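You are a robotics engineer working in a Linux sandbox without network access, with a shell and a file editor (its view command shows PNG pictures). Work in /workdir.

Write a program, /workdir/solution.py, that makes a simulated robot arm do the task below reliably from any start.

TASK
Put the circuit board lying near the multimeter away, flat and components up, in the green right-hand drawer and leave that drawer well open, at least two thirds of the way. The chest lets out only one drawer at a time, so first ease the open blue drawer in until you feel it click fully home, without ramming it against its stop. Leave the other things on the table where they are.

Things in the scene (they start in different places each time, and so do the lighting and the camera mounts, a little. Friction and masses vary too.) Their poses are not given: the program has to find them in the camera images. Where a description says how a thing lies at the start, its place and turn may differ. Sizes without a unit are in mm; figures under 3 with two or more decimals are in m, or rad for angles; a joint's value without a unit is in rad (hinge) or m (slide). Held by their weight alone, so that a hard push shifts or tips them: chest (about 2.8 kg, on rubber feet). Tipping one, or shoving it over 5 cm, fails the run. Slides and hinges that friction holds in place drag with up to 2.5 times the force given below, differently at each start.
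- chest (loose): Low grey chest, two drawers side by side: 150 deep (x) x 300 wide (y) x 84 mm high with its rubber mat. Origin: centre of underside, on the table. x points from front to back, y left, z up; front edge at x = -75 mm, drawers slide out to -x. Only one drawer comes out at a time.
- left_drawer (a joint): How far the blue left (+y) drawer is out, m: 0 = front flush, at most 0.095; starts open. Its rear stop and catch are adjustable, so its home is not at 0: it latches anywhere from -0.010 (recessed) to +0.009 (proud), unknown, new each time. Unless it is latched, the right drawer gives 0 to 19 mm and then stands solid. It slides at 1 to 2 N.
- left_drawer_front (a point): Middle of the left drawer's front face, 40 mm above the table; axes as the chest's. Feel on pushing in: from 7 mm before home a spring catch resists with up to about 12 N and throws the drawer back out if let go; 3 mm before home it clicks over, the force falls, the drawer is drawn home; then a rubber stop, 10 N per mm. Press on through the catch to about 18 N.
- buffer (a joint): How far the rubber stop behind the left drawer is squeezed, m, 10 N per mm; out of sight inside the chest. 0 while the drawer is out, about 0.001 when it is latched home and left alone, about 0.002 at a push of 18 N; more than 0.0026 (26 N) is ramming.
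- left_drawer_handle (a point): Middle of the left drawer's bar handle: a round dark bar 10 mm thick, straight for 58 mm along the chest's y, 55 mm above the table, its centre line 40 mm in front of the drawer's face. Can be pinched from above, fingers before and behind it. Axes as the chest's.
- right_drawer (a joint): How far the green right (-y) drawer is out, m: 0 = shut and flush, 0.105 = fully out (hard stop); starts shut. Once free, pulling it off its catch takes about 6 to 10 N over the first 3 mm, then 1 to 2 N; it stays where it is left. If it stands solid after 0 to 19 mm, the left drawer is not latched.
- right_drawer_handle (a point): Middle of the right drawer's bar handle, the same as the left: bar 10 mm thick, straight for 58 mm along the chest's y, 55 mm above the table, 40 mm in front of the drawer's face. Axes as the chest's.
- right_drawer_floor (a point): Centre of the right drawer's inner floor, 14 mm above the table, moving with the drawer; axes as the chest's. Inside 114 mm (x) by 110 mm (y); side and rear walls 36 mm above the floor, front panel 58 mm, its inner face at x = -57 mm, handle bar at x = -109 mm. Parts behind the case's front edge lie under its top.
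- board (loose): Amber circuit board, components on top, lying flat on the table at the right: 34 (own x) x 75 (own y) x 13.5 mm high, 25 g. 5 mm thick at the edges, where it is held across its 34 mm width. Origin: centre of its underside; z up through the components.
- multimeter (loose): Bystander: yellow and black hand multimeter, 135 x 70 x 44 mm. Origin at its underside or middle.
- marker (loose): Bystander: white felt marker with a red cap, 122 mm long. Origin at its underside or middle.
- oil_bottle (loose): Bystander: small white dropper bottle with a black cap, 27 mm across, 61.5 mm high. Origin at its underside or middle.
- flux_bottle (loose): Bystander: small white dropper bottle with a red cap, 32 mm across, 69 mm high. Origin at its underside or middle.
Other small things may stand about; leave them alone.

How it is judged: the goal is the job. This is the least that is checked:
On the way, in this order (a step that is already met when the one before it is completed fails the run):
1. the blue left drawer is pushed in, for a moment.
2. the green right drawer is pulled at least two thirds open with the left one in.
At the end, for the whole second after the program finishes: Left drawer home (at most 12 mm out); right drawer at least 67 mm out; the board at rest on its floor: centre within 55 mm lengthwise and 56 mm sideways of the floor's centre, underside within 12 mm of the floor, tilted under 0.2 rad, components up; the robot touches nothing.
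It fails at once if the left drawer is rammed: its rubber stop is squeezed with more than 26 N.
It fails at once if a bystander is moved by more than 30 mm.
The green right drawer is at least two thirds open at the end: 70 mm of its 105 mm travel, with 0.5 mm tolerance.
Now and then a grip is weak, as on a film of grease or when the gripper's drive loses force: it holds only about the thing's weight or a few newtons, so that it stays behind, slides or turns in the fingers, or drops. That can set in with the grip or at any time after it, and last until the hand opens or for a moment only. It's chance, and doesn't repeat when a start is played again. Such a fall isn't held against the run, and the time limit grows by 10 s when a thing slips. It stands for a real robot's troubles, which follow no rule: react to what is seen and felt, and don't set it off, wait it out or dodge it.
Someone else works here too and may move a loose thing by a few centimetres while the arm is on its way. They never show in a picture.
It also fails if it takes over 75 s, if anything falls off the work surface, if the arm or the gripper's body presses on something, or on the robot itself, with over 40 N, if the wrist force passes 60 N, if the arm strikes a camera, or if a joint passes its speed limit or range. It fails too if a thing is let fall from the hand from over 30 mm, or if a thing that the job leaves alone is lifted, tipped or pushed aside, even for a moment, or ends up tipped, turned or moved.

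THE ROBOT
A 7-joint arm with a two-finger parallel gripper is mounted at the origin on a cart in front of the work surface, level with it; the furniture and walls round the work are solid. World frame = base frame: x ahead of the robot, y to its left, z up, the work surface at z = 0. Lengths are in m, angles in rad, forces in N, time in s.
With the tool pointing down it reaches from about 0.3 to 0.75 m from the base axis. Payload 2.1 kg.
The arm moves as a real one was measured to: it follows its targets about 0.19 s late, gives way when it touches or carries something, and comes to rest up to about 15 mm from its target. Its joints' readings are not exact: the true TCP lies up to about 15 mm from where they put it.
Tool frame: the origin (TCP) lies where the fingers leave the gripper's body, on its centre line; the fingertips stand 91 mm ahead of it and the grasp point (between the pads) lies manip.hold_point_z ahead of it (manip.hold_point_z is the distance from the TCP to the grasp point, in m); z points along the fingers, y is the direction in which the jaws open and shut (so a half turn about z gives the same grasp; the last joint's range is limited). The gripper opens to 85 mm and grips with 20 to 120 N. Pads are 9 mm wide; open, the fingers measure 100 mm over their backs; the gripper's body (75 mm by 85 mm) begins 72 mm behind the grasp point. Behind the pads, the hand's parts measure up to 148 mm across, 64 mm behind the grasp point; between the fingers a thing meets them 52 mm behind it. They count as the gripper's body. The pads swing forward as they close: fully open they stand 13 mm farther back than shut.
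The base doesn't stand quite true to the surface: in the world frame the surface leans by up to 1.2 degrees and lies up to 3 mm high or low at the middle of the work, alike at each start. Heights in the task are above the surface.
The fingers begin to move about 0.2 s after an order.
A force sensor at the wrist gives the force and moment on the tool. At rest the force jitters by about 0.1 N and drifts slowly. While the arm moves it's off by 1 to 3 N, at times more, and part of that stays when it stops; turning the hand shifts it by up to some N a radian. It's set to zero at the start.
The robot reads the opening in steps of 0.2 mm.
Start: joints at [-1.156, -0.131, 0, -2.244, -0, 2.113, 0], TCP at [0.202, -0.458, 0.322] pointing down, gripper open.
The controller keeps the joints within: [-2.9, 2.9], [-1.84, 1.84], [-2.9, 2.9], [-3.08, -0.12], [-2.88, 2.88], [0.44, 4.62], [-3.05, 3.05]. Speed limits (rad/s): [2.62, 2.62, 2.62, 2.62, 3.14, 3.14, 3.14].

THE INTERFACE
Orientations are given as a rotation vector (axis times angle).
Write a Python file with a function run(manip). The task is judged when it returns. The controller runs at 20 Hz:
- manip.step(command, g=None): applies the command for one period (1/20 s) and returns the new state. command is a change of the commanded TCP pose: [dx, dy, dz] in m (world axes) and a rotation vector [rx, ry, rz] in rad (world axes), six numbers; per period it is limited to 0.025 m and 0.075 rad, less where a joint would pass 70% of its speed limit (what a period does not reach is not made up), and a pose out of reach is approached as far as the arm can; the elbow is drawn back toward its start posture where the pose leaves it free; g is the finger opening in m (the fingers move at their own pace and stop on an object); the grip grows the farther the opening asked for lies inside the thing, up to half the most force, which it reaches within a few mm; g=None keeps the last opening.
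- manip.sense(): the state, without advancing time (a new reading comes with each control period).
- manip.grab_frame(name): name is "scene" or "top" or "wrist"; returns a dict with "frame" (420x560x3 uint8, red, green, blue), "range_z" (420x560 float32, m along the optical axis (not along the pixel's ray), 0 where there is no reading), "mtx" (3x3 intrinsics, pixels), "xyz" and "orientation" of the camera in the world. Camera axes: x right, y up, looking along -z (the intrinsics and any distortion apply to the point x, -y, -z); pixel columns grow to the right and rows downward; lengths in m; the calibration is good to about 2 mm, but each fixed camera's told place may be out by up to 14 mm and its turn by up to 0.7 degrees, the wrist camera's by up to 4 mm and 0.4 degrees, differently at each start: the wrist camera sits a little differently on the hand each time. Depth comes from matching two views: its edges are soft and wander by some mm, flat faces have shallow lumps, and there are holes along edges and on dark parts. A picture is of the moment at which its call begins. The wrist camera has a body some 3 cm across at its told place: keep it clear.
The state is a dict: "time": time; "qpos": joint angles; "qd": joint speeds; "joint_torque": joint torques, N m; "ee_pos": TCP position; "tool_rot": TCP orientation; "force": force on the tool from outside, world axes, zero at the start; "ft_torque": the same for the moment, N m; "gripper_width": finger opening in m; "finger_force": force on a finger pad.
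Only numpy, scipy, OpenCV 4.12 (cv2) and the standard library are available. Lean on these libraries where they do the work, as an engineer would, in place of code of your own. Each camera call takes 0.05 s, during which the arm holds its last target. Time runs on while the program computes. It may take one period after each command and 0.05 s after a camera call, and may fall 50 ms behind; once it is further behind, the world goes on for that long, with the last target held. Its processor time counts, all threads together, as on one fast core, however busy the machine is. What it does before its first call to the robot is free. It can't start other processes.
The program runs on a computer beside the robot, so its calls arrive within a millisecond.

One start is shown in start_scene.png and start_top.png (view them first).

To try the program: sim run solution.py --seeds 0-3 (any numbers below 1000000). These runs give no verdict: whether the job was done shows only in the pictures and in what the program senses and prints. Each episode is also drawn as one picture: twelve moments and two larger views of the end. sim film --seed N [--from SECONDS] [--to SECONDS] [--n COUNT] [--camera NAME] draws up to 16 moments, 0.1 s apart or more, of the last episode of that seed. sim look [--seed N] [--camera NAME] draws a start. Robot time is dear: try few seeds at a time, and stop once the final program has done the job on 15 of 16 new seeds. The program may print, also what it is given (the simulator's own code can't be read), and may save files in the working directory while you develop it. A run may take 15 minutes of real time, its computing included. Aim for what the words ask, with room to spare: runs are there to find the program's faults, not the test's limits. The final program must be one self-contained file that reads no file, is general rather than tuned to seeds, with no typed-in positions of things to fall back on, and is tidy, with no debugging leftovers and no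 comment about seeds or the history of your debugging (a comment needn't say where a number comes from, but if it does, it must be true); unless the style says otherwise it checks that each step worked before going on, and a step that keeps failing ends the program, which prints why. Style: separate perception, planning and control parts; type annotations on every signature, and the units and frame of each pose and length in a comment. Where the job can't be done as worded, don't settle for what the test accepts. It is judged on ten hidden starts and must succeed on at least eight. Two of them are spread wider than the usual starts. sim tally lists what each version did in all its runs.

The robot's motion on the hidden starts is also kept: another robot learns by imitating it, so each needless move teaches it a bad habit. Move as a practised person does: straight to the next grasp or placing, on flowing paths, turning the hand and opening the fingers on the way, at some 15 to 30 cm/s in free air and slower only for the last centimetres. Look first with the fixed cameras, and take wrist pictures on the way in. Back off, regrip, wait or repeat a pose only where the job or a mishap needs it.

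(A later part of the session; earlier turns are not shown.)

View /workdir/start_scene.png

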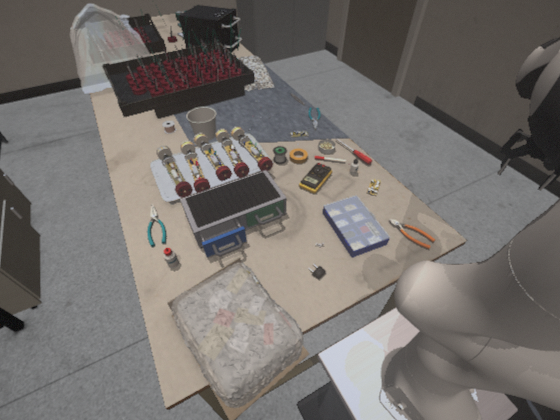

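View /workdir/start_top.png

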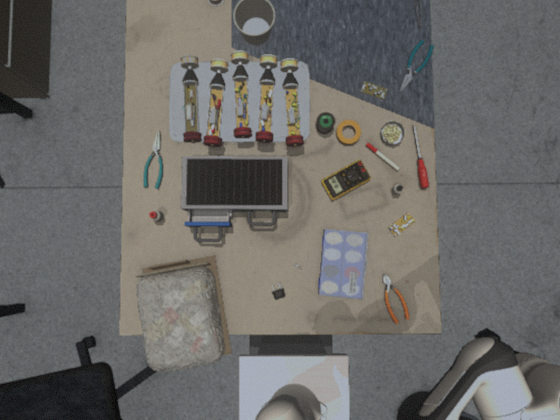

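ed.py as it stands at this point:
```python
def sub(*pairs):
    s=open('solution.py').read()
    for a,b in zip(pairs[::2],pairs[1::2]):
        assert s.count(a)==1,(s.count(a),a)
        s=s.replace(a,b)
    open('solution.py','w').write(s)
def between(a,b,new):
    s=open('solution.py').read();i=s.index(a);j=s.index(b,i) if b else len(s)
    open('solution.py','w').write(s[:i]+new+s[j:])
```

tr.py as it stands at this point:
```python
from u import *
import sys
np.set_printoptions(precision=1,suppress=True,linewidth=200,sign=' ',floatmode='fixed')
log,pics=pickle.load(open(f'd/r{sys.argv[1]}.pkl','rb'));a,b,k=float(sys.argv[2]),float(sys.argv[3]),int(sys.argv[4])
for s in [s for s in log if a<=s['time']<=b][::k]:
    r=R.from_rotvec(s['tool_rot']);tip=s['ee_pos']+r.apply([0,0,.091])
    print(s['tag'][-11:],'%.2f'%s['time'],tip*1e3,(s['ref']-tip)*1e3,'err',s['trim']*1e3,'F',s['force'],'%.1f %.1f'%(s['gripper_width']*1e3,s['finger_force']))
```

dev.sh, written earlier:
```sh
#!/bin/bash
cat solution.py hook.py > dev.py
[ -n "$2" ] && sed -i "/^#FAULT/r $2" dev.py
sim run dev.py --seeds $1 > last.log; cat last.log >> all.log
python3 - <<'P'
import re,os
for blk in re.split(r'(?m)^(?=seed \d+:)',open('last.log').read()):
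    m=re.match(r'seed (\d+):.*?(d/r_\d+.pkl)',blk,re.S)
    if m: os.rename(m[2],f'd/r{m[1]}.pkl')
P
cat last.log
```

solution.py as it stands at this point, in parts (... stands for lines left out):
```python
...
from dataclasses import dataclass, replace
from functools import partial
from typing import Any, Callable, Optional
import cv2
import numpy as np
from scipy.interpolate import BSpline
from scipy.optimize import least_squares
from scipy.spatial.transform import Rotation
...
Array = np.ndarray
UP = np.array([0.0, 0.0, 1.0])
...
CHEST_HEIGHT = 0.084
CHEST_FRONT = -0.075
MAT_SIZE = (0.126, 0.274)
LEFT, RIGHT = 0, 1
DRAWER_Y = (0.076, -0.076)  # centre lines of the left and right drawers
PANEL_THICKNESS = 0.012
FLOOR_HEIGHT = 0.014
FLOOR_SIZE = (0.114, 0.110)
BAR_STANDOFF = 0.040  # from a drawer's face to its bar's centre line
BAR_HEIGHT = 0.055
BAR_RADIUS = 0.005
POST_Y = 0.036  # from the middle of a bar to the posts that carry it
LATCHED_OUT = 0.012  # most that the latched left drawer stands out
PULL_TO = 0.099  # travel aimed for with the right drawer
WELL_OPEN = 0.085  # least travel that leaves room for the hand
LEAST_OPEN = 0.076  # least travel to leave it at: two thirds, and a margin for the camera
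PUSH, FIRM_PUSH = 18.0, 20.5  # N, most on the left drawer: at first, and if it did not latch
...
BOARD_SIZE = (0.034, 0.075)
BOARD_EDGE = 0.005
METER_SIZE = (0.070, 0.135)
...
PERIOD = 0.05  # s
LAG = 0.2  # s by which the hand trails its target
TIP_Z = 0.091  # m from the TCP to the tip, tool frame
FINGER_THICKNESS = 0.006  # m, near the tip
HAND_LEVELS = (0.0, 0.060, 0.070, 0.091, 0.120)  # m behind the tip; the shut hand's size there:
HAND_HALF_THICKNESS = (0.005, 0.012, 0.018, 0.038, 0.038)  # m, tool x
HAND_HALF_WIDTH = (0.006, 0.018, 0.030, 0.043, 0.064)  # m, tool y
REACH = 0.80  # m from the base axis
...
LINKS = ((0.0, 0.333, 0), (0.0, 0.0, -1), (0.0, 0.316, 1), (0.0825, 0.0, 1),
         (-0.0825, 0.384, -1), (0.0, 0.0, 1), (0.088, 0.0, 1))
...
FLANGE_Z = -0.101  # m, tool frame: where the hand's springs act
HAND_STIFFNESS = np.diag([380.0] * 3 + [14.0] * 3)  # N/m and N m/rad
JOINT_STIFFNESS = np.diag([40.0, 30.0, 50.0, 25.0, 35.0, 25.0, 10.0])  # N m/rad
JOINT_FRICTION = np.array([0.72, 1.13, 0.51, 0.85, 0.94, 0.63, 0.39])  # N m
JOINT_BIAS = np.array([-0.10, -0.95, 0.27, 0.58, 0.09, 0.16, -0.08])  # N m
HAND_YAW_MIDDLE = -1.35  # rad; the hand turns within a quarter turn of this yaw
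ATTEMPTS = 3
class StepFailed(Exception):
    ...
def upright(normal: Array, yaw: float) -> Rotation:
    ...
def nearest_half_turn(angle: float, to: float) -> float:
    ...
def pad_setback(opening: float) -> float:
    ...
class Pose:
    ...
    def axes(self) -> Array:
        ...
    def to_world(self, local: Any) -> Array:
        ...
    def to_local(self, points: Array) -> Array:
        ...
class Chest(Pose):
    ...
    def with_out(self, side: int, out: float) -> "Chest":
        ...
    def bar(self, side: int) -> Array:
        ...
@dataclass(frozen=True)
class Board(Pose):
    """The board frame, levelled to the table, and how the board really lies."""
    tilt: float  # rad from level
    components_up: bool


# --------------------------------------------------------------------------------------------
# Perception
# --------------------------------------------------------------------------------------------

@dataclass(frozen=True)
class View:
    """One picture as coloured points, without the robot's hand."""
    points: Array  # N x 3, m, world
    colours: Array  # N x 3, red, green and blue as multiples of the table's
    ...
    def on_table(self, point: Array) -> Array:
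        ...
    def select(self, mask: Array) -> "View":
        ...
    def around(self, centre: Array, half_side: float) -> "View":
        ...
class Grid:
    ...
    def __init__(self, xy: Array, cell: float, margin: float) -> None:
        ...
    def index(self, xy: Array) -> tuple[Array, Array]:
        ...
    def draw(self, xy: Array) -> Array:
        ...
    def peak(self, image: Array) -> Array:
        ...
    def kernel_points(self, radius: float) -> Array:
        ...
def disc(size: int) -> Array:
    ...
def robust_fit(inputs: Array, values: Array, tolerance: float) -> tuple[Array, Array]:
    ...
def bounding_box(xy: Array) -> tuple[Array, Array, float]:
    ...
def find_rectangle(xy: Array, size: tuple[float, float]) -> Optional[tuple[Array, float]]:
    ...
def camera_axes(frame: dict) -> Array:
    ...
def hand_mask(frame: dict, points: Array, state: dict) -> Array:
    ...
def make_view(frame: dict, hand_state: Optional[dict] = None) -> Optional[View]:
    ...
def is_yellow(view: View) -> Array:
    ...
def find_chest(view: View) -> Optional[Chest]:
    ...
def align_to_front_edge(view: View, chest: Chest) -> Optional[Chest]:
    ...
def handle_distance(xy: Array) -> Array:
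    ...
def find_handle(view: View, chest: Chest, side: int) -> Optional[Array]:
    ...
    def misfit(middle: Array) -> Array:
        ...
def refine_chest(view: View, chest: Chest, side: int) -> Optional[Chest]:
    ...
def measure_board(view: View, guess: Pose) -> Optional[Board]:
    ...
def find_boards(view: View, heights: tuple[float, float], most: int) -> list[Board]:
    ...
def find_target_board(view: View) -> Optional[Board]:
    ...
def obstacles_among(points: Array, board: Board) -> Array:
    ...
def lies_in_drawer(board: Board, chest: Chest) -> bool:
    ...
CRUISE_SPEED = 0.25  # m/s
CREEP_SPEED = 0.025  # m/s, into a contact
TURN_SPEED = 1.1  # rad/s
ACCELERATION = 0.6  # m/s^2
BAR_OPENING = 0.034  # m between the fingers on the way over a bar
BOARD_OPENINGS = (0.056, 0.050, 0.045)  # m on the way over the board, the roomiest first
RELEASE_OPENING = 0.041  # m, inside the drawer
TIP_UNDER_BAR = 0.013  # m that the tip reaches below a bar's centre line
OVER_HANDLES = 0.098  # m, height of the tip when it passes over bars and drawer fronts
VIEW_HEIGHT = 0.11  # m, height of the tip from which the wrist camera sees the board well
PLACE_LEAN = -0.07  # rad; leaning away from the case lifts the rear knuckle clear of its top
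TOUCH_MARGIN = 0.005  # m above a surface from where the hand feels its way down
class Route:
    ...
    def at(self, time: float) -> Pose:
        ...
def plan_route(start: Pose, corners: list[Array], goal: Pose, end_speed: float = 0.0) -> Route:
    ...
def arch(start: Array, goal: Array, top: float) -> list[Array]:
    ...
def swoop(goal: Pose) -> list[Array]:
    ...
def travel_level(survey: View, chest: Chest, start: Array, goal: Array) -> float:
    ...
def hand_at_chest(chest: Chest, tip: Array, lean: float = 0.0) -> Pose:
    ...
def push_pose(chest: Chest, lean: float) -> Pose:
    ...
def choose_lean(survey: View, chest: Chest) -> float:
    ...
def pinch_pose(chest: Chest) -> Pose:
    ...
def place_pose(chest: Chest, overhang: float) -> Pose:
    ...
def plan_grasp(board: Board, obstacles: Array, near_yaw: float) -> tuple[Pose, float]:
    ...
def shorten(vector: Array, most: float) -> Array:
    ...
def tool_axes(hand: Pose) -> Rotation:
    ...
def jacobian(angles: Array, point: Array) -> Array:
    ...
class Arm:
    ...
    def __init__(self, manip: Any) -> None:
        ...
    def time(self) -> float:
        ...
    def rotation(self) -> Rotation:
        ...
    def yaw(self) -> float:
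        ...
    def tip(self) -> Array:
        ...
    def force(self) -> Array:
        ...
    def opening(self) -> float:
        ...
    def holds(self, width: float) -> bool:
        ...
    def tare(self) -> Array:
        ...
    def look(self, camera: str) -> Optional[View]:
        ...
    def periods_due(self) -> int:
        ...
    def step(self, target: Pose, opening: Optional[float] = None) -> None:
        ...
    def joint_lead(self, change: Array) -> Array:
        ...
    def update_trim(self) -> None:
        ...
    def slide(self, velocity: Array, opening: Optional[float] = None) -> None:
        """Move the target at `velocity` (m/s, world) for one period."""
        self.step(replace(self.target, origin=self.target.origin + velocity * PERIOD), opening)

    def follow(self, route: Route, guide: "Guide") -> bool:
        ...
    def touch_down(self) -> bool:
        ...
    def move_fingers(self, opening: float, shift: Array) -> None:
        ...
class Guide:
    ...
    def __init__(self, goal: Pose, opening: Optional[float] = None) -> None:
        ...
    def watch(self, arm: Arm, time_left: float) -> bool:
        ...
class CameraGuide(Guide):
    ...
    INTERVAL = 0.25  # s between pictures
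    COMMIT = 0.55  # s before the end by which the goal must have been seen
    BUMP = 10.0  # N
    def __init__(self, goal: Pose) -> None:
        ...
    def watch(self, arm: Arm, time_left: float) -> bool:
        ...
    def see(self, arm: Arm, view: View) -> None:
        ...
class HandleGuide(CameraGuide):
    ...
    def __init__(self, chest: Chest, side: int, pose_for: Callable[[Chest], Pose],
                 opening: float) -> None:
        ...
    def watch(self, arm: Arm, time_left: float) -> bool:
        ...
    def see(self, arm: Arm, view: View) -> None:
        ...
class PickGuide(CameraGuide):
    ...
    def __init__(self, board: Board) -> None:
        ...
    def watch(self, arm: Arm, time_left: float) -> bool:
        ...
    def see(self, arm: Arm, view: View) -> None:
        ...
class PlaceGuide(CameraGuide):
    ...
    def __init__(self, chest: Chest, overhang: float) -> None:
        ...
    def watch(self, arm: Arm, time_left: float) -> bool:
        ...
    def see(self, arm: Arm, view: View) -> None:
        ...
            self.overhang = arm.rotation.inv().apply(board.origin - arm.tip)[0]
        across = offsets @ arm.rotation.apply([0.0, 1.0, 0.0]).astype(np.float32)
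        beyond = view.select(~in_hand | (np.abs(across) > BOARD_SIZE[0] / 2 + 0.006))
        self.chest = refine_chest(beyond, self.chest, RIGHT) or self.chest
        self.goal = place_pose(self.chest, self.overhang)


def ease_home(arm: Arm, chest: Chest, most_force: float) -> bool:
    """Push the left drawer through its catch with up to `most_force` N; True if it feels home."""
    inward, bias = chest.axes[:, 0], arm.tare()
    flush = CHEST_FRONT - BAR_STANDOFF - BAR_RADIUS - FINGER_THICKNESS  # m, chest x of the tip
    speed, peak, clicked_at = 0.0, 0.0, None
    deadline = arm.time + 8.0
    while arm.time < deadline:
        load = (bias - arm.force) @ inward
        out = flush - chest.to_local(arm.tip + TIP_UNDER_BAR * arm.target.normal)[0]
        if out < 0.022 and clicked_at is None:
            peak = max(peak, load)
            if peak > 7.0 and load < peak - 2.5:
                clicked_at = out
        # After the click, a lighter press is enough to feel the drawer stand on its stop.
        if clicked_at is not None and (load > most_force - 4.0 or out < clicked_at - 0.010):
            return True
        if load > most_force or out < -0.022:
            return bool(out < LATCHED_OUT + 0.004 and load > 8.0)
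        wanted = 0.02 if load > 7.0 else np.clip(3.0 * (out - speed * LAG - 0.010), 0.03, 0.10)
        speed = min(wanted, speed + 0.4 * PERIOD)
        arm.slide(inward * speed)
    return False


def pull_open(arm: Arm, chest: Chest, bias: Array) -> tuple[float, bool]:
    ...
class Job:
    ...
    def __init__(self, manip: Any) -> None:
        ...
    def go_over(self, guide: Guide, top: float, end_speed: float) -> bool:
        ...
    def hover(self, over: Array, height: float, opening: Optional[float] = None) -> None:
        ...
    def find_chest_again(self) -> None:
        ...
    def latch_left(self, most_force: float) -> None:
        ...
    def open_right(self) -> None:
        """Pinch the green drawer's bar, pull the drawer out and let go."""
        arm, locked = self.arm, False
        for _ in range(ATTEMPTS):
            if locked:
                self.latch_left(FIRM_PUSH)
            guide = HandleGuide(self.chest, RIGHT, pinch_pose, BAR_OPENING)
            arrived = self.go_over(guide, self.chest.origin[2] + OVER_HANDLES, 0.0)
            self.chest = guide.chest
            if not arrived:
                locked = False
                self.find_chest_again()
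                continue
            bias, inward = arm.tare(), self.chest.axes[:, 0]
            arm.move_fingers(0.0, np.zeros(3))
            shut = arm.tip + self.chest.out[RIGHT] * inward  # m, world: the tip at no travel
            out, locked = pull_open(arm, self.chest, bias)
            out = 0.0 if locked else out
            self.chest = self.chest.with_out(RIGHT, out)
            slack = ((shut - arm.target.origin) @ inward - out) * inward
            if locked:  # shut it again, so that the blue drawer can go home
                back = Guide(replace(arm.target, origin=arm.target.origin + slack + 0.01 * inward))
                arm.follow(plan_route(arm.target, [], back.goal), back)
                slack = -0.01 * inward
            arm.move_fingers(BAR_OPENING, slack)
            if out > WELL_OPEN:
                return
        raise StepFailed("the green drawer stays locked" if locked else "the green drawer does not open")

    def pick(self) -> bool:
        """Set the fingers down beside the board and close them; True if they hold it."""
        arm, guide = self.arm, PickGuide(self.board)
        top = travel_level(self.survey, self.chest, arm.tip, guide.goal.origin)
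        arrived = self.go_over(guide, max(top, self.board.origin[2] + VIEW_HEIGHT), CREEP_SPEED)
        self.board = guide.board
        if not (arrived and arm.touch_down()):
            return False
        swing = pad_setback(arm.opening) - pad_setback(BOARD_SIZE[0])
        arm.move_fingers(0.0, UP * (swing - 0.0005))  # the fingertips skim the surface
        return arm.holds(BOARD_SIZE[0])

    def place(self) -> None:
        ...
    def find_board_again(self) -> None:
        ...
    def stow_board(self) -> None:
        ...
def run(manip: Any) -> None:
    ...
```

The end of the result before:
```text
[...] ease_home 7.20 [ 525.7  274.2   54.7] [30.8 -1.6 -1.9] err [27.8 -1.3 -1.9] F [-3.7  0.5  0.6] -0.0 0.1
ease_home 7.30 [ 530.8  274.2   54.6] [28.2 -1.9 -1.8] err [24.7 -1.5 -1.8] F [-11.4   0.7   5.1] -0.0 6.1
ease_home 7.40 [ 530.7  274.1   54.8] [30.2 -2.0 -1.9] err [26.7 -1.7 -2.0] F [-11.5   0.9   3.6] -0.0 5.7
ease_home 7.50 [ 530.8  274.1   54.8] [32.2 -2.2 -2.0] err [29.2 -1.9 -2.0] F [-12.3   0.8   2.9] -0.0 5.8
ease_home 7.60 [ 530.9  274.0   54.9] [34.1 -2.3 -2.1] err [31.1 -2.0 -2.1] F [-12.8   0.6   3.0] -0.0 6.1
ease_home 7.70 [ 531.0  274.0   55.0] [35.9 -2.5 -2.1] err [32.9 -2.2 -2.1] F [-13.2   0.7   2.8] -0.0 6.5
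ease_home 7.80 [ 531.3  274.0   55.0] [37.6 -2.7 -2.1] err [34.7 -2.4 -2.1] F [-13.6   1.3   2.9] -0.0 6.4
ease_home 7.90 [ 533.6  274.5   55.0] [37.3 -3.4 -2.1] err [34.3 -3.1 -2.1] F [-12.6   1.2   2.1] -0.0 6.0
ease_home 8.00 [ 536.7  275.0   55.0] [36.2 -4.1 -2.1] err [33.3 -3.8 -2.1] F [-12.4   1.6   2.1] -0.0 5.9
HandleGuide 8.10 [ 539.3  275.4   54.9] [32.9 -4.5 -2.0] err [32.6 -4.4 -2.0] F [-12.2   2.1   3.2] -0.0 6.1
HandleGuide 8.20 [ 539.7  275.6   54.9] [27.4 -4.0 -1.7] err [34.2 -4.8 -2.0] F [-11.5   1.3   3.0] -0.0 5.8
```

```bash
cd /workdir; python3 - <<'E'
from ed import *
between('def ease_home','''# --------------------------------------------------------------------------------------------
# The job''','''def bear_down(arm: Arm, chest: Chest, force: Array, weight: float) -> Array:
    """Velocity (m/s, world) that puts `weight` N on a bar, given the tared `force` (N, world).

    The weight keeps the chest's feet from sliding while a catch resists.
    """
    sunk = BAR_HEIGHT - TIP_UNDER_BAR - chest.to_local(arm.target.origin)[2]
    speed = np.clip(0.006 * (weight - force @ chest.normal), -0.06, 0.06)
    return -chest.normal * np.clip(speed, 8 * (-0.001 - sunk), 8 * (0.022 - sunk))


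def ease_home(arm: Arm, chest: Chest, most_force: float) -> bool:
    """Push the left drawer through its catch with up to `most_force` N; True if it feels home."""
    inward, bias = chest.axes[:, 0], arm.tare()
    flush = CHEST_FRONT - BAR_STANDOFF - BAR_RADIUS - FINGER_THICKNESS  # m, chest x of the tip
    speed, peak, clicked, on_stop = 0.0, 0.0, False, 0
    catch_at = -np.inf  # m out, where the catch began to resist
    deadline = arm.time + 8.0
    while arm.time < deadline:
        force = arm.force - bias
        load = -force @ inward
        out = flush - chest.to_local(arm.tip + TIP_UNDER_BAR * arm.target.normal)[0]
        if out < 0.024 and load > 7.0 and not clicked:
            peak, catch_at = max(peak, load), max(catch_at, out)
        clicked = clicked or (peak > 0 and load < 0.65 * peak and out < catch_at - 0.0015)
        on_stop += clicked and load > 0.85 * peak
        if on_stop >= 4:  # clicked over and standing on the stop: more would only shove the chest
            return True
        if load > most_force or out < max(catch_at - 0.016, -0.024):
            return bool(out < LATCHED_OUT + 0.004 and peak > 0)
        wanted = 0.02 if peak > 0 else np.clip(3.0 * (out - speed * LAG - 0.010), 0.03, 0.10)
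        speed = min(wanted, speed + 0.4 * PERIOD)
        arm.slide(inward * speed + bear_down(arm, chest, force, np.clip(load - 3.0, 0.0, 7.0)))
    return False


def pull_open(arm: Arm, chest: Chest, bias: Array) -> tuple[Chest, bool]:
    """Draw the pinched right drawer out, with the wrist force tared by `bias` (N, world).

    Returns the chest as it comes to rest, and whether the drawer stood solid. Pictures tell
    the drawer's own travel from a slide of the whole chest.
    """
    start = last_look = arm.tip  # m, world: the tip when `chest` was last true, and at the last picture
    speed, slid, out = 0.0, 0.0, chest.out[RIGHT]
    free_at = out  # m of travel at which it last ran lightly
    deadline = arm.time + 6.0
    while arm.time < deadline and arm.holds(2 * BAR_RADIUS):
        if chest.out[RIGHT] < 0.03 and np.linalg.norm(arm.tip - last_look) > 0.018:
            last_look, view = arm.tip, arm.look("wrist")
            seen = view and align_to_front_edge(view, chest)
            if seen:
                slid -= chest.to_local(seen.to_world([CHEST_FRONT, DRAWER_Y[RIGHT], 0]))[0] - CHEST_FRONT
                start = arm.tip
                chest = seen.with_out(RIGHT, CHEST_FRONT - BAR_STANDOFF - seen.to_local(start)[0] + skew)
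        outward, force = -chest.axes[:, 0], arm.force - bias
        load = -force @ outward
        out = chest.out[RIGHT] + (arm.tip - start) @ outward
        if load < 10.0:
            free_at = out
        if load > 17.5 or out > free_at + 0.008 or slid > 0.012 or (load > 10.0 and out > WELL_OPEN):
            return chest.with_out(RIGHT, out), bool(out < 0.04)
        to_go = PULL_TO - out - speed * LAG
        if to_go < 0.001:
            return chest.with_out(RIGHT, PULL_TO), False
        in_catch = out < 0.003 or (out < 0.03 and load > 7.0)
        speed = min(0.045 if in_catch else 0.14, 0.015 + 3.0 * to_go, speed + 0.5 * PERIOD)
        arm.slide(outward * speed + bear_down(arm, chest, force, 8.0 if in_catch else 0.0))
    return chest.with_out(RIGHT, out), False


''')
sub('''                slid -= chest.to_local(seen.to_world([CHEST_FRONT, DRAWER_Y[RIGHT], 0]))[0] - CHEST_FRONT
                start = arm.tip
                chest = seen.with_out(RIGHT, CHEST_FRONT - BAR_STANDOFF - seen.to_local(start)[0] + skew)
        outward, force = -chest.axes[:, 0], arm.force - bias
        load = -force @ outward
        out = chest.out[RIGHT] + (arm.tip - start) @ outward
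''','''                slid += seen.to_local(arm.tip)[0] - chest.to_local(arm.tip)[0]
                chest = seen
        outward, force = -chest.axes[:, 0], arm.force - bias
        load = -force @ outward
        out = shut - chest.to_local(arm.tip)[0]
''','''    start = last_look = arm.tip  # m, world: the tip when `chest` was last true, and at the last picture
    speed, slid, out = 0.0, 0.0, chest.out[RIGHT]
''','''    speed, slid, out, last_look = 0.0, 0.0, chest.out[RIGHT], arm.tip
    shut = chest.to_local(arm.tip)[0] + out  # m, chest x of the tip at no travel
''','if chest.out[RIGHT] < 0.03 and np.linalg','if out < 0.055 and np.linalg',
'''        self.step(replace(self.target, origin=self.target.origin + velocity * PERIOD), opening)''',
'''        origin = self.target.origin + velocity * self.periods_due() * PERIOD
        self.step(replace(self.target, origin=origin), opening)''')
between("            bias, inward = arm.tare(), self.chest.axes[:, 0]",'    def pick(self)','''            bias = arm.tare()
            arm.move_fingers(0.0, np.zeros(3))
            self.chest, locked = pull_open(arm, self.chest, bias)
            if locked:  # shut it again, so that the blue drawer can go home
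                back = Guide(pinch_pose(self.chest.with_out(RIGHT, -0.012)))
                arm.follow(plan_route(arm.target, [], back.goal), back)
                self.chest = self.chest.with_out(RIGHT, 0.0)
            arm.move_fingers(BAR_OPENING, pinch_pose(self.chest).origin - arm.target.origin)
            if self.chest.out[RIGHT] > WELL_OPEN:
                return
        raise StepFailed(f"the green drawer {'stays locked' if locked else 'does not open'}")

''')
E
for s in 6 12; do ./dev.sh $s | grep -v find_b; done;  python3 tr.py 6 5.8 7.9 2; python3 tr.py 6 9.8 12.3 2; python3 tr.py 12 6.2 7.9 1
```

```text
seed 6: ran (25.95 s)
  peaks (forces smoothed over 0.04 s; joint_speed as a share of its limit): {'wrist_N': 13.75, 'joint_speed': 0.31}
  printed:
    Done: the board lies in the open green drawer.
    0.05-0.05    find_chest [0.636  0.1748 0.0064] yaw -0.024 out 0.0739 0.0000 n [0.002  0.0046]
    3.00-3.00    refine_chest [0.6417 0.1632 0.0092] yaw -0.055 out 0.0721 0.0000 n [0.0002 0.0259]
    3.25-3.25    refine_chest [0.6417 0.1655 0.0109] yaw -0.053 out 0.0720 0.0000 n [-0.0018  0.0245]
    3.50-3.50    refine_chest [0.6412 0.1679 0.0123] yaw -0.051 out 0.0716 0.0000 n [-0.0035  0.0226]
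    3.75-3.75    refine_chest [0.6409 0.1703 0.013 ] yaw -0.046 out 0.0711 0.0000 n [-0.0042  0.023 ]
    0.05-4.10 follow:HandleGuide True w 0 ff 0
    4.10-7.00 ease_home True w -0 ff 6.2
    8.35-8.35    refine_chest None
    8.60-8.60    refine_chest [0.643  0.1719 0.0116] yaw -0.055 out 0.0000 0.0004 n [-0.0021  0.0164]
    8.85-8.85    refine_chest [0.6426 0.1714 0.0105] yaw -0.060 out 0.0000 -0.0001 n [-0.0008  0.013 ]
    9.10-9.10    refine_chest [0.6425 0.1726 0.0104] yaw -0.053 out 0.0000 0.0003 n [-0.0005  0.011 ]
    7.00-9.45 follow:HandleGuide True w 0.034 ff 0
    9.45-9.85 move_fingers None w 0.0063 ff 50.5
    9.85-11.50 pull_open [[0.6404 0.1731 0.0103] yaw -0.047 out 0.0000 0.0990 n [-0.0005  0.011 ] False] w 0.0057 ff 60.1
    11.50-11.85 move_fingers None w 0.0265 ff 0
    11.85-14.80 follow:PickGuide True w 0.0559 ff 0
    14.80-15.40 touch_down True w 0.0559 ff 2.2
    15.40-15.85 move_fingers None w 0.0299 ff 60.4
    15.85-16.25 follow:PlaceGuide False w 0.0234 ff 3.4
    16.25-17.20 follow:Guide True w 0.0409 ff 0
    17.25-17.25    refine_chest None
    17.25-17.25    lies_in_drawer False
    17.25-18.55 follow:PickGuide True w 0.0559 ff 0
    18.55-19.15 touch_down True w 0.0559 ff 1.8
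    19.15-19.60 move_fingers None w 0.0299 ff 60.4
    21.35-21.35    refine_chest [0.6441 0.1708 0.0086] yaw -0.054 out 0.0000 0.1024 n [0.0017 0.0142]
    21.60-21.60    refine_chest [0.6436 0.1708 0.0098] yaw -0.057 out 0.0000 0.1027 n [-0.0001  0.0122]
    21.85-21.85    refine_chest [0.6426 0.1726 0.0105] yaw -0.052 out 0.0000 0.1028 n [-0.0009  0.0105]
    19.60-22.55 follow:PlaceGuide True w 0.0299 ff 60.4
    22.55-23.10 touch_down True w 0.0299 ff 62.3
    23.10-23.35 move_fingers None w 0.0357 ff 0
    23.35-24.50 follow:Guide True w 0.0409 ff 0
    24.55-24.55    refine_chest [0.6422 0.1733 0.0107] yaw -0.050 out 0.0000 0.1019 n [-0.0011  0.0095]
    24.55-24.55    lies_in_drawer True
    d/r_45944566.pkl
seed 6 drawn, picture: /workdir/pics/film_38_6.png
1 run
seed 12: ran (23.45 s)
  peaks (forces smoothed over 0.04 s; joint_speed as a share of its limit): {'wrist_N': 14.24, 'joint_speed': 0.32}
  printed:
    Done: the board lies in the open green drawer.
    0.05-0.05    find_chest [ 0.6426  0.2137 -0.0029] yaw -0.087 out 0.0846 0.0000 n [ 0.0045 -0.0047]
    3.20-3.20    refine_chest [0.6417 0.1896 0.0093] yaw -0.103 out 0.0806 0.0000 n [0.0001 0.0245]
    3.45-3.45    refine_chest [0.6414 0.1915 0.0112] yaw -0.102 out 0.0804 0.0000 n [-0.0024  0.0244]
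    3.70-3.70    refine_chest [0.6408 0.1929 0.0123] yaw -0.103 out 0.0803 0.0000 n [-0.0033  0.0225]
    3.95-3.95    refine_chest [0.6408 0.1948 0.0128] yaw -0.103 out 0.0803 0.0000 n [-0.004   0.0217]
    0.05-4.30 follow:HandleGuide True w 0 ff 0
    4.30-7.35 ease_home True w -0 ff 6.6
    8.70-8.70    refine_chest None
    8.95-8.95    refine_chest [0.6428 0.1964 0.0112] yaw -0.104 out 0.0000 0.0008 n [-0.0022  0.0152]
    9.20-9.20    refine_chest [0.6426 0.1967 0.0099] yaw -0.107 out 0.0000 0.0000 n [-0.0007  0.0118]
    9.45-9.45    refine_chest [0.6425 0.1972 0.0097] yaw -0.108 out 0.0000 -0.0000 n [0.0003 0.0093]
    7.35-9.80 follow:HandleGuide True w 0.034 ff 0
    9.80-10.20 move_fingers None w 0.0063 ff 51.7
    10.20-11.80 pull_open [[0.6405 0.198  0.0097] yaw -0.101 out 0.0000 0.0990 n [0.0003 0.0093] False] w 0.0057 ff 59.9
    11.80-12.15 move_fingers None w 0.0267 ff 0
    12.15-15.75 follow:PickGuide True w 0.0559 ff 0
    15.75-16.30 touch_down True w 0.0559 ff 3.6
    16.30-16.75 move_fingers None w 0.0299 ff 60.4
    18.95-18.95    refine_chest [0.6442 0.1957 0.0079] yaw -0.104 out 0.0000 0.1029 n [0.002  0.0109]
    19.20-19.20    refine_chest [0.6433 0.197  0.009 ] yaw -0.101 out 0.0000 0.1034 n [-0.     0.009]
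    19.45-19.45    refine_chest [0.6423 0.1977 0.0098] yaw -0.105 out 0.0000 0.1030 n [-0.0013  0.0081]
    16.75-20.15 follow:PlaceGuide True w 0.0299 ff 60.4
    20.15-20.65 touch_down True w 0.0299 ff 62.6
    20.65-20.90 move_fingers None w 0.0357 ff 0
    20.90-22.00 follow:Guide True w 0.0409 ff 0
    22.05-22.05    refine_chest [0.6421 0.1981 0.0101] yaw -0.104 out 0.0000 0.1021 n [-0.0008  0.0066]
    22.05-22.05    lies_in_drawer True
    d/r_45556179.pkl
seed 12 drawn, picture: /workdir/pics/film_39_12.png
1 run
ease_home 5.80 [ 512.3  243.3   54.1] [13.4  1.3 -0.3] err [ 8.9  1.6 -0.3] F [-3.4 -1.1 -0.5] -0.0 1.6
ease_home 5.90 [ 514.1  243.2   54.1] [14.5  1.3 -0.4] err [10.0  1.5 -0.3] F [-4.5 -0.8 -0.1] -0.0 2.4
ease_home 6.00 [ 514.2  243.1   54.2] [17.5  1.2 -0.9] err [13.0  1.4 -0.4] F [-5.7 -0.9 -0.1] -0.0 3.0
ease_home 6.10 [ 514.3  243.0   54.2] [20.4  1.1 -1.9] err [15.9  1.4 -0.6] F [-7.0 -1.0  0.8] -0.0 3.6
ease_home 6.20 [ 514.4  243.0   54.2] [22.7  1.0 -3.3] err [18.7  1.3 -1.3] F [-8.1 -1.0  1.9] -0.0 4.3
ease_home 6.30 [ 514.6  242.9   54.2] [24.6  1.0 -4.9] err [21.6  1.1 -2.6] F [-8.8 -1.1  2.8] -0.0 4.9
ease_home 6.40 [ 514.8  242.9   54.2] [26.4  0.9 -6.3] err [23.4  1.1 -4.1] F [-9.8 -1.2  3.5] -0.0 5.3
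ease_home 6.50 [ 515.1  242.9   54.3] [28.1  0.8 -7.7] err [25.1  1.0 -5.6] F [-10.4  -1.4   4.1] -0.0 5.8
ease_home 6.60 [ 515.4  242.8   54.3] [29.7  0.7 -8.9] err [26.7  0.9 -6.9] F [-10.8  -1.6   5.0] -0.0 6.2
ease_home 6.70 [ 516.3  242.7   54.3] [30.9  0.7 -9.6] err [27.9  0.8 -8.3] F [-10.6  -1.4   5.0] -0.0 6.1
ease_home 6.80 [ 522.1  242.8   54.4] [ 27.1   0.5 -10.4] err [24.1  0.7 -9.4] F [-3.6 -0.5  0.1] -0.0 4.2
ease_home 6.90 [ 524.1  243.0   54.1] [27.1  0.3 -9.8] err [24.1  0.4 -9.9] F [-10.6  -1.4   4.9] -0.0 6.0
ease_home 7.00 [ 524.1  242.9   54.2] [29.0  0.2 -8.9] err [26.1  0.3 -9.9] F [-11.1  -1.4   4.9] -0.0 6.2
HandleGuide 7.10 [ 524.2  242.9   54.2] [28.5  0.2 -8.5] err [28.0  0.3 -8.6] F [-11.6  -1.5   6.2] -0.0 6.9
HandleGuide 7.20 [ 524.1  242.9   54.1] [23.4  0.2 -7.3] err [30.0  0.2 -8.8] F [-10.7  -1.9   6.6] -0.0 6.5
HandleGuide 7.30 [ 523.9  243.1   54.1] [12.0  0.1 -4.6] err [27.4  0.1 -8.1] F [-7.4 -2.1  6.4] -0.0 4.9
HandleGuide 7.40 [ 523.4  243.3   54.1] [-0.6  0.0 -1.6] err [19.1 -0.1 -6.1] F [-3.0 -2.4  4.1] -0.0 2.6
HandleGuide 7.50 [ 523.0  243.8   53.8] [-7.5 -0.4  0.2] err [ 5.7 -0.5 -2.7] F [ 0.1 -1.8 -0.6] -0.0 0.2
HandleGuide 7.60 [ 521.3  245.4   53.1] [-8.1 -1.9  2.9] err [-2.9 -2.1  0.3] F [ 0.2 -1.2 -1.0] -0.0 0.0
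HandleGuide 7.70 [ 516.4  245.7   54.3] [-3.2 -2.2  9.9] err [-2.5 -2.3  0.1] F [-0.0 -0.3 -0.8] -0.0 0.0
HandleGuide 7.80 [ 514.2  245.5   59.8] [-1.1 -2.1 18.5] err [-1.1 -2.1 -0.4] F [-0.2 -0.8 -1.3] -0.0 0.0
HandleGuide 7.90 [ 515.1  245.3   70.6] [-1.9 -2.8 24.0] err [-2.0 -1.9 -0.1] F [ 0.4 -0.9 -0.7] -0.0 0.0
ove_fingers 9.80 [ 521.3  102.8   51.1] [ 2.0  0.5  2.0] err [ 2.0  0.5  2.0] F [ 8.7 -2.2 -3.6] 13.1 4.0
pull_open 9.90 [ 523.5  103.0   51.6] [-0.3  0.3  1.5] err [-0.3  0.3  1.5] F [-1.7 -1.6  4.1] 5.7 60.7
pull_open 10.00 [ 523.5  103.0   51.6] [-3.7  0.4 -0.1] err [-0.2  0.3  1.5] F [ 0.7 -1.4  1.0] 5.7 60.4
pull_open 10.10 [ 523.3  103.1   51.5] [-8.0  0.6 -3.3] err [-1.3  0.3  1.0] F [ 3.3 -2.2  0.9] 5.7 60.3
pull_open 10.20 [ 523.2  103.2   51.4] [-12.4   0.7  -7.6] err [-5.6  0.4 -1.1] F [ 4.1 -3.5  3.4] 5.7 60.6
pull_open 10.30 [ 523.1  103.3   51.3] [-16.8   0.8 -10.4] err [-10.1   0.5  -5.4] F [ 5.9 -3.9  3.8] 5.7 60.6
pull_open 10.40 [ 523.0  103.4   51.2] [-21.2   0.9 -12.7] err [-14.5   0.5  -9.1] F [ 7.0 -3.9  4.2] 5.7 60.7
pull_open 10.50 [ 523.0  103.5   51.1] [-25.7   1.0 -14.8] err [-18.9   0.6 -11.5] F [ 9.0 -3.7  4.9] 5.7 60.7
pull_open 10.60 [ 522.4  103.6   51.1] [-29.6   1.1 -16.5] err [-22.9   0.7 -13.7] F [ 9.2 -4.3  6.3] 5.7 60.8
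pull_open 10.70 [ 519.2  103.8   51.0] [-30.9   1.1 -17.5] err [-24.2   0.8 -15.7] F [ 4.3 -4.7 11.6] 5.7 61.4
pull_open 10.80 [ 511.1  104.1   51.1] [-28.5   1.2 -14.6] err [-20.6   0.7 -17.2] F [ 4.5 -4.7  7.7] 5.7 61.1
pull_open 10.90 [ 502.5  104.4   51.2] [-30.7   1.5  -9.4] err [-16.5   0.6 -17.7] F [ 5.2 -5.0  6.4] 5.7 60.8
pull_open 11.05 [ 486.8  105.0   51.3] [-35.9   2.0  -3.2] err [-14.9   0.9  -9.5] F [ 4.8 -3.5  2.8] 5.7 60.5
pull_open 11.20 [ 466.2  105.8   51.4] [-28.4   1.9  -1.0] err [-15.4   1.2  -3.3] F [ 6.2 -3.8 -0.7] 5.7 60.2
pull_open 11.30 [ 452.5  106.4   51.4] [-29.8   2.1  -0.1] err [-14.6   1.3  -1.0] F [ 4.6 -4.0 -1.1] 5.7 60.2
pull_open 11.40 [ 439.7  106.9   51.4] [-23.7   1.8  -0.6] err [-13.2   1.4   0.0] F [ 4.2 -2.6 -1.2] 5.7 60.1
pull_open 11.50 [ 429.4  107.3   51.4] [-17.6   1.6  -1.2] err [-10.5   1.3  -0.4] F [ 4.2 -2.8 -1.3] 5.7 60.1
ove_fingers 11.60 [ 421.9  107.6   51.3] [-8.9  1.2 -0.9] err [-8.4  1.3 -0.9] F [ 3.0 -1.8 -1.1] 5.7 60.2
ove_fingers 11.70 [ 420.1  107.7   51.3] [-2.1  0.6  0.4] err [-9.6  1.3 -1.5] F [ 2.9 -1.7 -0.6] 5.7 60.2
ove_fingers 11.80 [ 419.7  107.5   51.2] [ 3.3  0.3  1.8] err [-4.2  1.0 -0.1] F [ 1.1 -1.2 -0.0] 19.0 0.0
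w:PickGuide 11.90 [ 420.8  107.7   52.2] [ 2.2  0.1  0.8] err [-0.3  0.4  0.2] F [ 0.6 -1.0  0.2] 33.2 0.0
w:PickGuide 12.00 [ 422.4  108.0   53.4] [ 0.6 -0.2  2.5] err [ 0.6 -0.2 -0.5] F [ 0.6 -1.0  0.0] 34.0 0.0
w:PickGuide 12.10 [ 423.0  108.1   55.2] [ 0.0 -0.3  9.7] err [ 0.0 -0.3 -1.5] F [ 0.6 -0.9 -0.5] 34.0 0.0
w:PickGuide 12.20 [ 423.1  108.3   60.4] [-0.1 -0.5 19.6] err [-0.1 -0.5 -0.7] F [ 1.0 -0.8 -0.6] 34.0 0.0
w:PickGuide 12.30 [ 423.9  108.5   71.0] [-0.6 -1.0 24.1] err [-0.8 -0.7  0.8] F [ 1.5 -1.1 -0.1] 34.0 0.0
ease_home 6.20 [ 519.3  275.2   54.0] [13.7 -0.2 -0.3] err [ 9.2  0.3 -0.4] F [-4.2  1.0  0.9] -0.0 1.6
ease_home 6.25 [ 520.2  275.0   54.0] [14.3 -0.2 -0.3] err [ 9.8  0.3 -0.4] F [-5.9  1.2  0.7] -0.0 2.6
ease_home 6.30 [ 520.2  275.0   54.0] [15.8 -0.3 -0.3] err [11.3  0.1 -0.4] F [-6.2  0.8  1.3] -0.0 2.8
ease_home 6.35 [ 520.2  275.0   54.1] [17.3 -0.5 -0.9] err [12.8  0.0 -0.4] F [-6.3  0.6  0.8] -0.0 2.9
ease_home 6.40 [ 520.2  275.0   54.1] [18.8 -0.6 -1.3] err [14.3 -0.1 -0.4] F [-6.7  0.5  1.4] -0.0 3.3
ease_home 6.45 [ 520.3  274.9   54.1] [20.2 -0.7 -1.9] err [15.7 -0.2 -0.4] F [-7.1  0.6  1.5] -0.0 3.5
ease_home 6.50 [ 520.4  274.9   54.1] [21.6 -0.9 -2.4] err [17.1 -0.4 -1.0] F [-8.2  0.6  2.1] -0.0 3.9
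ease_home 6.55 [ 520.4  274.9   54.2] [23.1 -1.0 -3.1] err [18.6 -0.5 -1.4] F [-8.7  0.7  2.4] -0.0 4.2
ease_home 6.60 [ 520.5  274.8   54.2] [24.0 -1.1 -3.8] err [20.0 -0.6 -2.0] F [-9.1  0.6  2.8] -0.0 4.5
ease_home 6.65 [ 520.6  274.8   54.2] [24.9 -1.2 -4.6] err [21.4 -0.8 -2.5] F [-9.4  0.3  3.8] -0.0 4.8
ease_home 6.70 [ 520.7  274.8   54.2] [25.8 -1.2 -5.4] err [22.8 -0.9 -3.1] F [-9.9  0.4  4.3] -0.0 5.0
ease_home 6.75 [ 520.8  274.7   54.2] [26.7 -1.3 -6.0] err [23.7 -1.0 -3.8] F [-9.9  0.4  4.8] -0.0 5.3
ease_home 6.80 [ 520.9  274.7   54.2] [27.6 -1.4 -6.6] err [24.6 -1.1 -4.6] F [-10.3   0.8   5.1] -0.0 5.5
ease_home 6.85 [ 521.0  274.7   54.2] [28.5 -1.5 -7.0] err [25.5 -1.2 -5.4] F [-10.8   0.7   5.3] -0.0 5.7
ease_home 6.90 [ 521.1  274.6   54.2] [29.3 -1.6 -7.5] err [26.3 -1.2 -6.0] F [-11.1   0.7   5.5] -0.0 5.9
ease_home 6.95 [ 521.3  274.6   54.2] [30.1 -1.7 -8.0] err [27.1 -1.3 -6.6] F [-10.9   0.8   5.6] -0.0 6.1
ease_home 7.00 [ 521.6  274.6   54.2] [30.9 -1.7 -8.5] err [27.9 -1.4 -7.1] F [-11.5   0.7   6.2] -0.0 6.2
ease_home 7.05 [ 521.9  274.5   54.2] [31.5 -1.8 -8.9] err [28.5 -1.5 -7.5] F [-11.0   0.7   5.9] -0.0 6.3
ease_home 7.10 [ 522.7  274.5   54.2] [31.8 -1.8 -9.2] err [28.8 -1.5 -8.0] F [-10.8   0.6   6.6] -0.0 5.8
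ease_home 7.15 [ 524.8  274.3   54.3] [30.6 -1.8 -9.6] err [27.7 -1.4 -8.6] F [-5.4  0.2  3.4] -0.0 1.8
ease_home 7.20 [ 529.3  274.0   54.3] [27.2 -1.6 -9.7] err [24.2 -1.3 -9.0] F [-10.9   2.5   3.3] -0.0 5.9
ease_home 7.25 [ 529.7  274.2   53.9] [27.7 -1.9 -8.8] err [24.7 -1.6 -8.9] F [-11.4   0.2  10.0] -0.0 6.8
ease_home 7.30 [ 529.7  274.1   54.2] [ 28.7  -2.0 -10.2] err [25.8 -1.6 -9.5] F [-11.7   0.8   5.1] -0.0 6.0
ease_home 7.35 [ 529.7  274.1   54.0] [29.7 -2.0 -9.2] err [26.7 -1.7 -9.5] F [-11.7   0.6   8.0] -0.0 6.6
HandleGuide 7.40 [ 529.7  274.1   54.1] [30.7 -2.1 -9.8] err [27.7 -1.8 -9.1] F [-12.1   0.7   6.3] -0.0 6.4
HandleGuide 7.45 [ 529.8  274.1   54.1] [29.2 -2.0 -9.4] err [ 28.7  -2.0 -10.1] F [-12.2   0.1   8.4] -0.0 7.1
HandleGuide 7.50 [ 529.7  274.1   54.0] [27.7 -1.9 -9.0] err [29.7 -2.1 -9.2] F [-12.6  -0.3   8.5] -0.0 7.0
HandleGuide 7.55 [ 529.7  274.2   54.0] [24.2 -1.7 -8.1] err [30.8 -2.2 -9.7] F [-11.2  -0.3   8.3] -0.0 6.7
HandleGuide 7.60 [ 529.5  274.2   54.1] [19.3 -1.3 -6.9] err [29.4 -2.1 -9.4] F [-9.8 -0.4  7.5] -0.0 5.7
HandleGuide 7.65 [ 529.4  274.3   54.1] [12.9 -0.9 -5.2] err [28.1 -2.1 -9.0] F [-8.3 -0.8  7.4] -0.0 5.0
HandleGuide 7.70 [ 529.2  274.4   54.1] [ 5.8 -0.5 -3.4] err [24.6 -2.0 -8.1] F [-5.7 -1.3  6.2] -0.0 3.9
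HandleGuide 7.75 [ 528.9  274.6   54.0] [ 0.1 -0.2 -2.0] err [19.9 -1.7 -6.8] F [-4.3 -1.7  5.1] -0.0 2.6
HandleGuide 7.80 [ 528.6  274.8   54.0] [-4.2 -0.0 -0.9] err [13.6 -1.4 -5.2] F [-2.2 -1.2  3.2] -0.0 1.3
HandleGuide 7.85 [ 528.5  275.3   53.7] [-7.1 -0.3  0.1] err [ 6.5 -1.4 -3.1] F [-0.5 -0.3  0.9] -0.0 0.2
HandleGuide 7.90 [ 528.1  276.4   53.3] [-8.5 -1.3  0.8] err [ 0.9 -2.0 -1.3] F [ 0.0  0.1  0.3] -0.0 0.0
```

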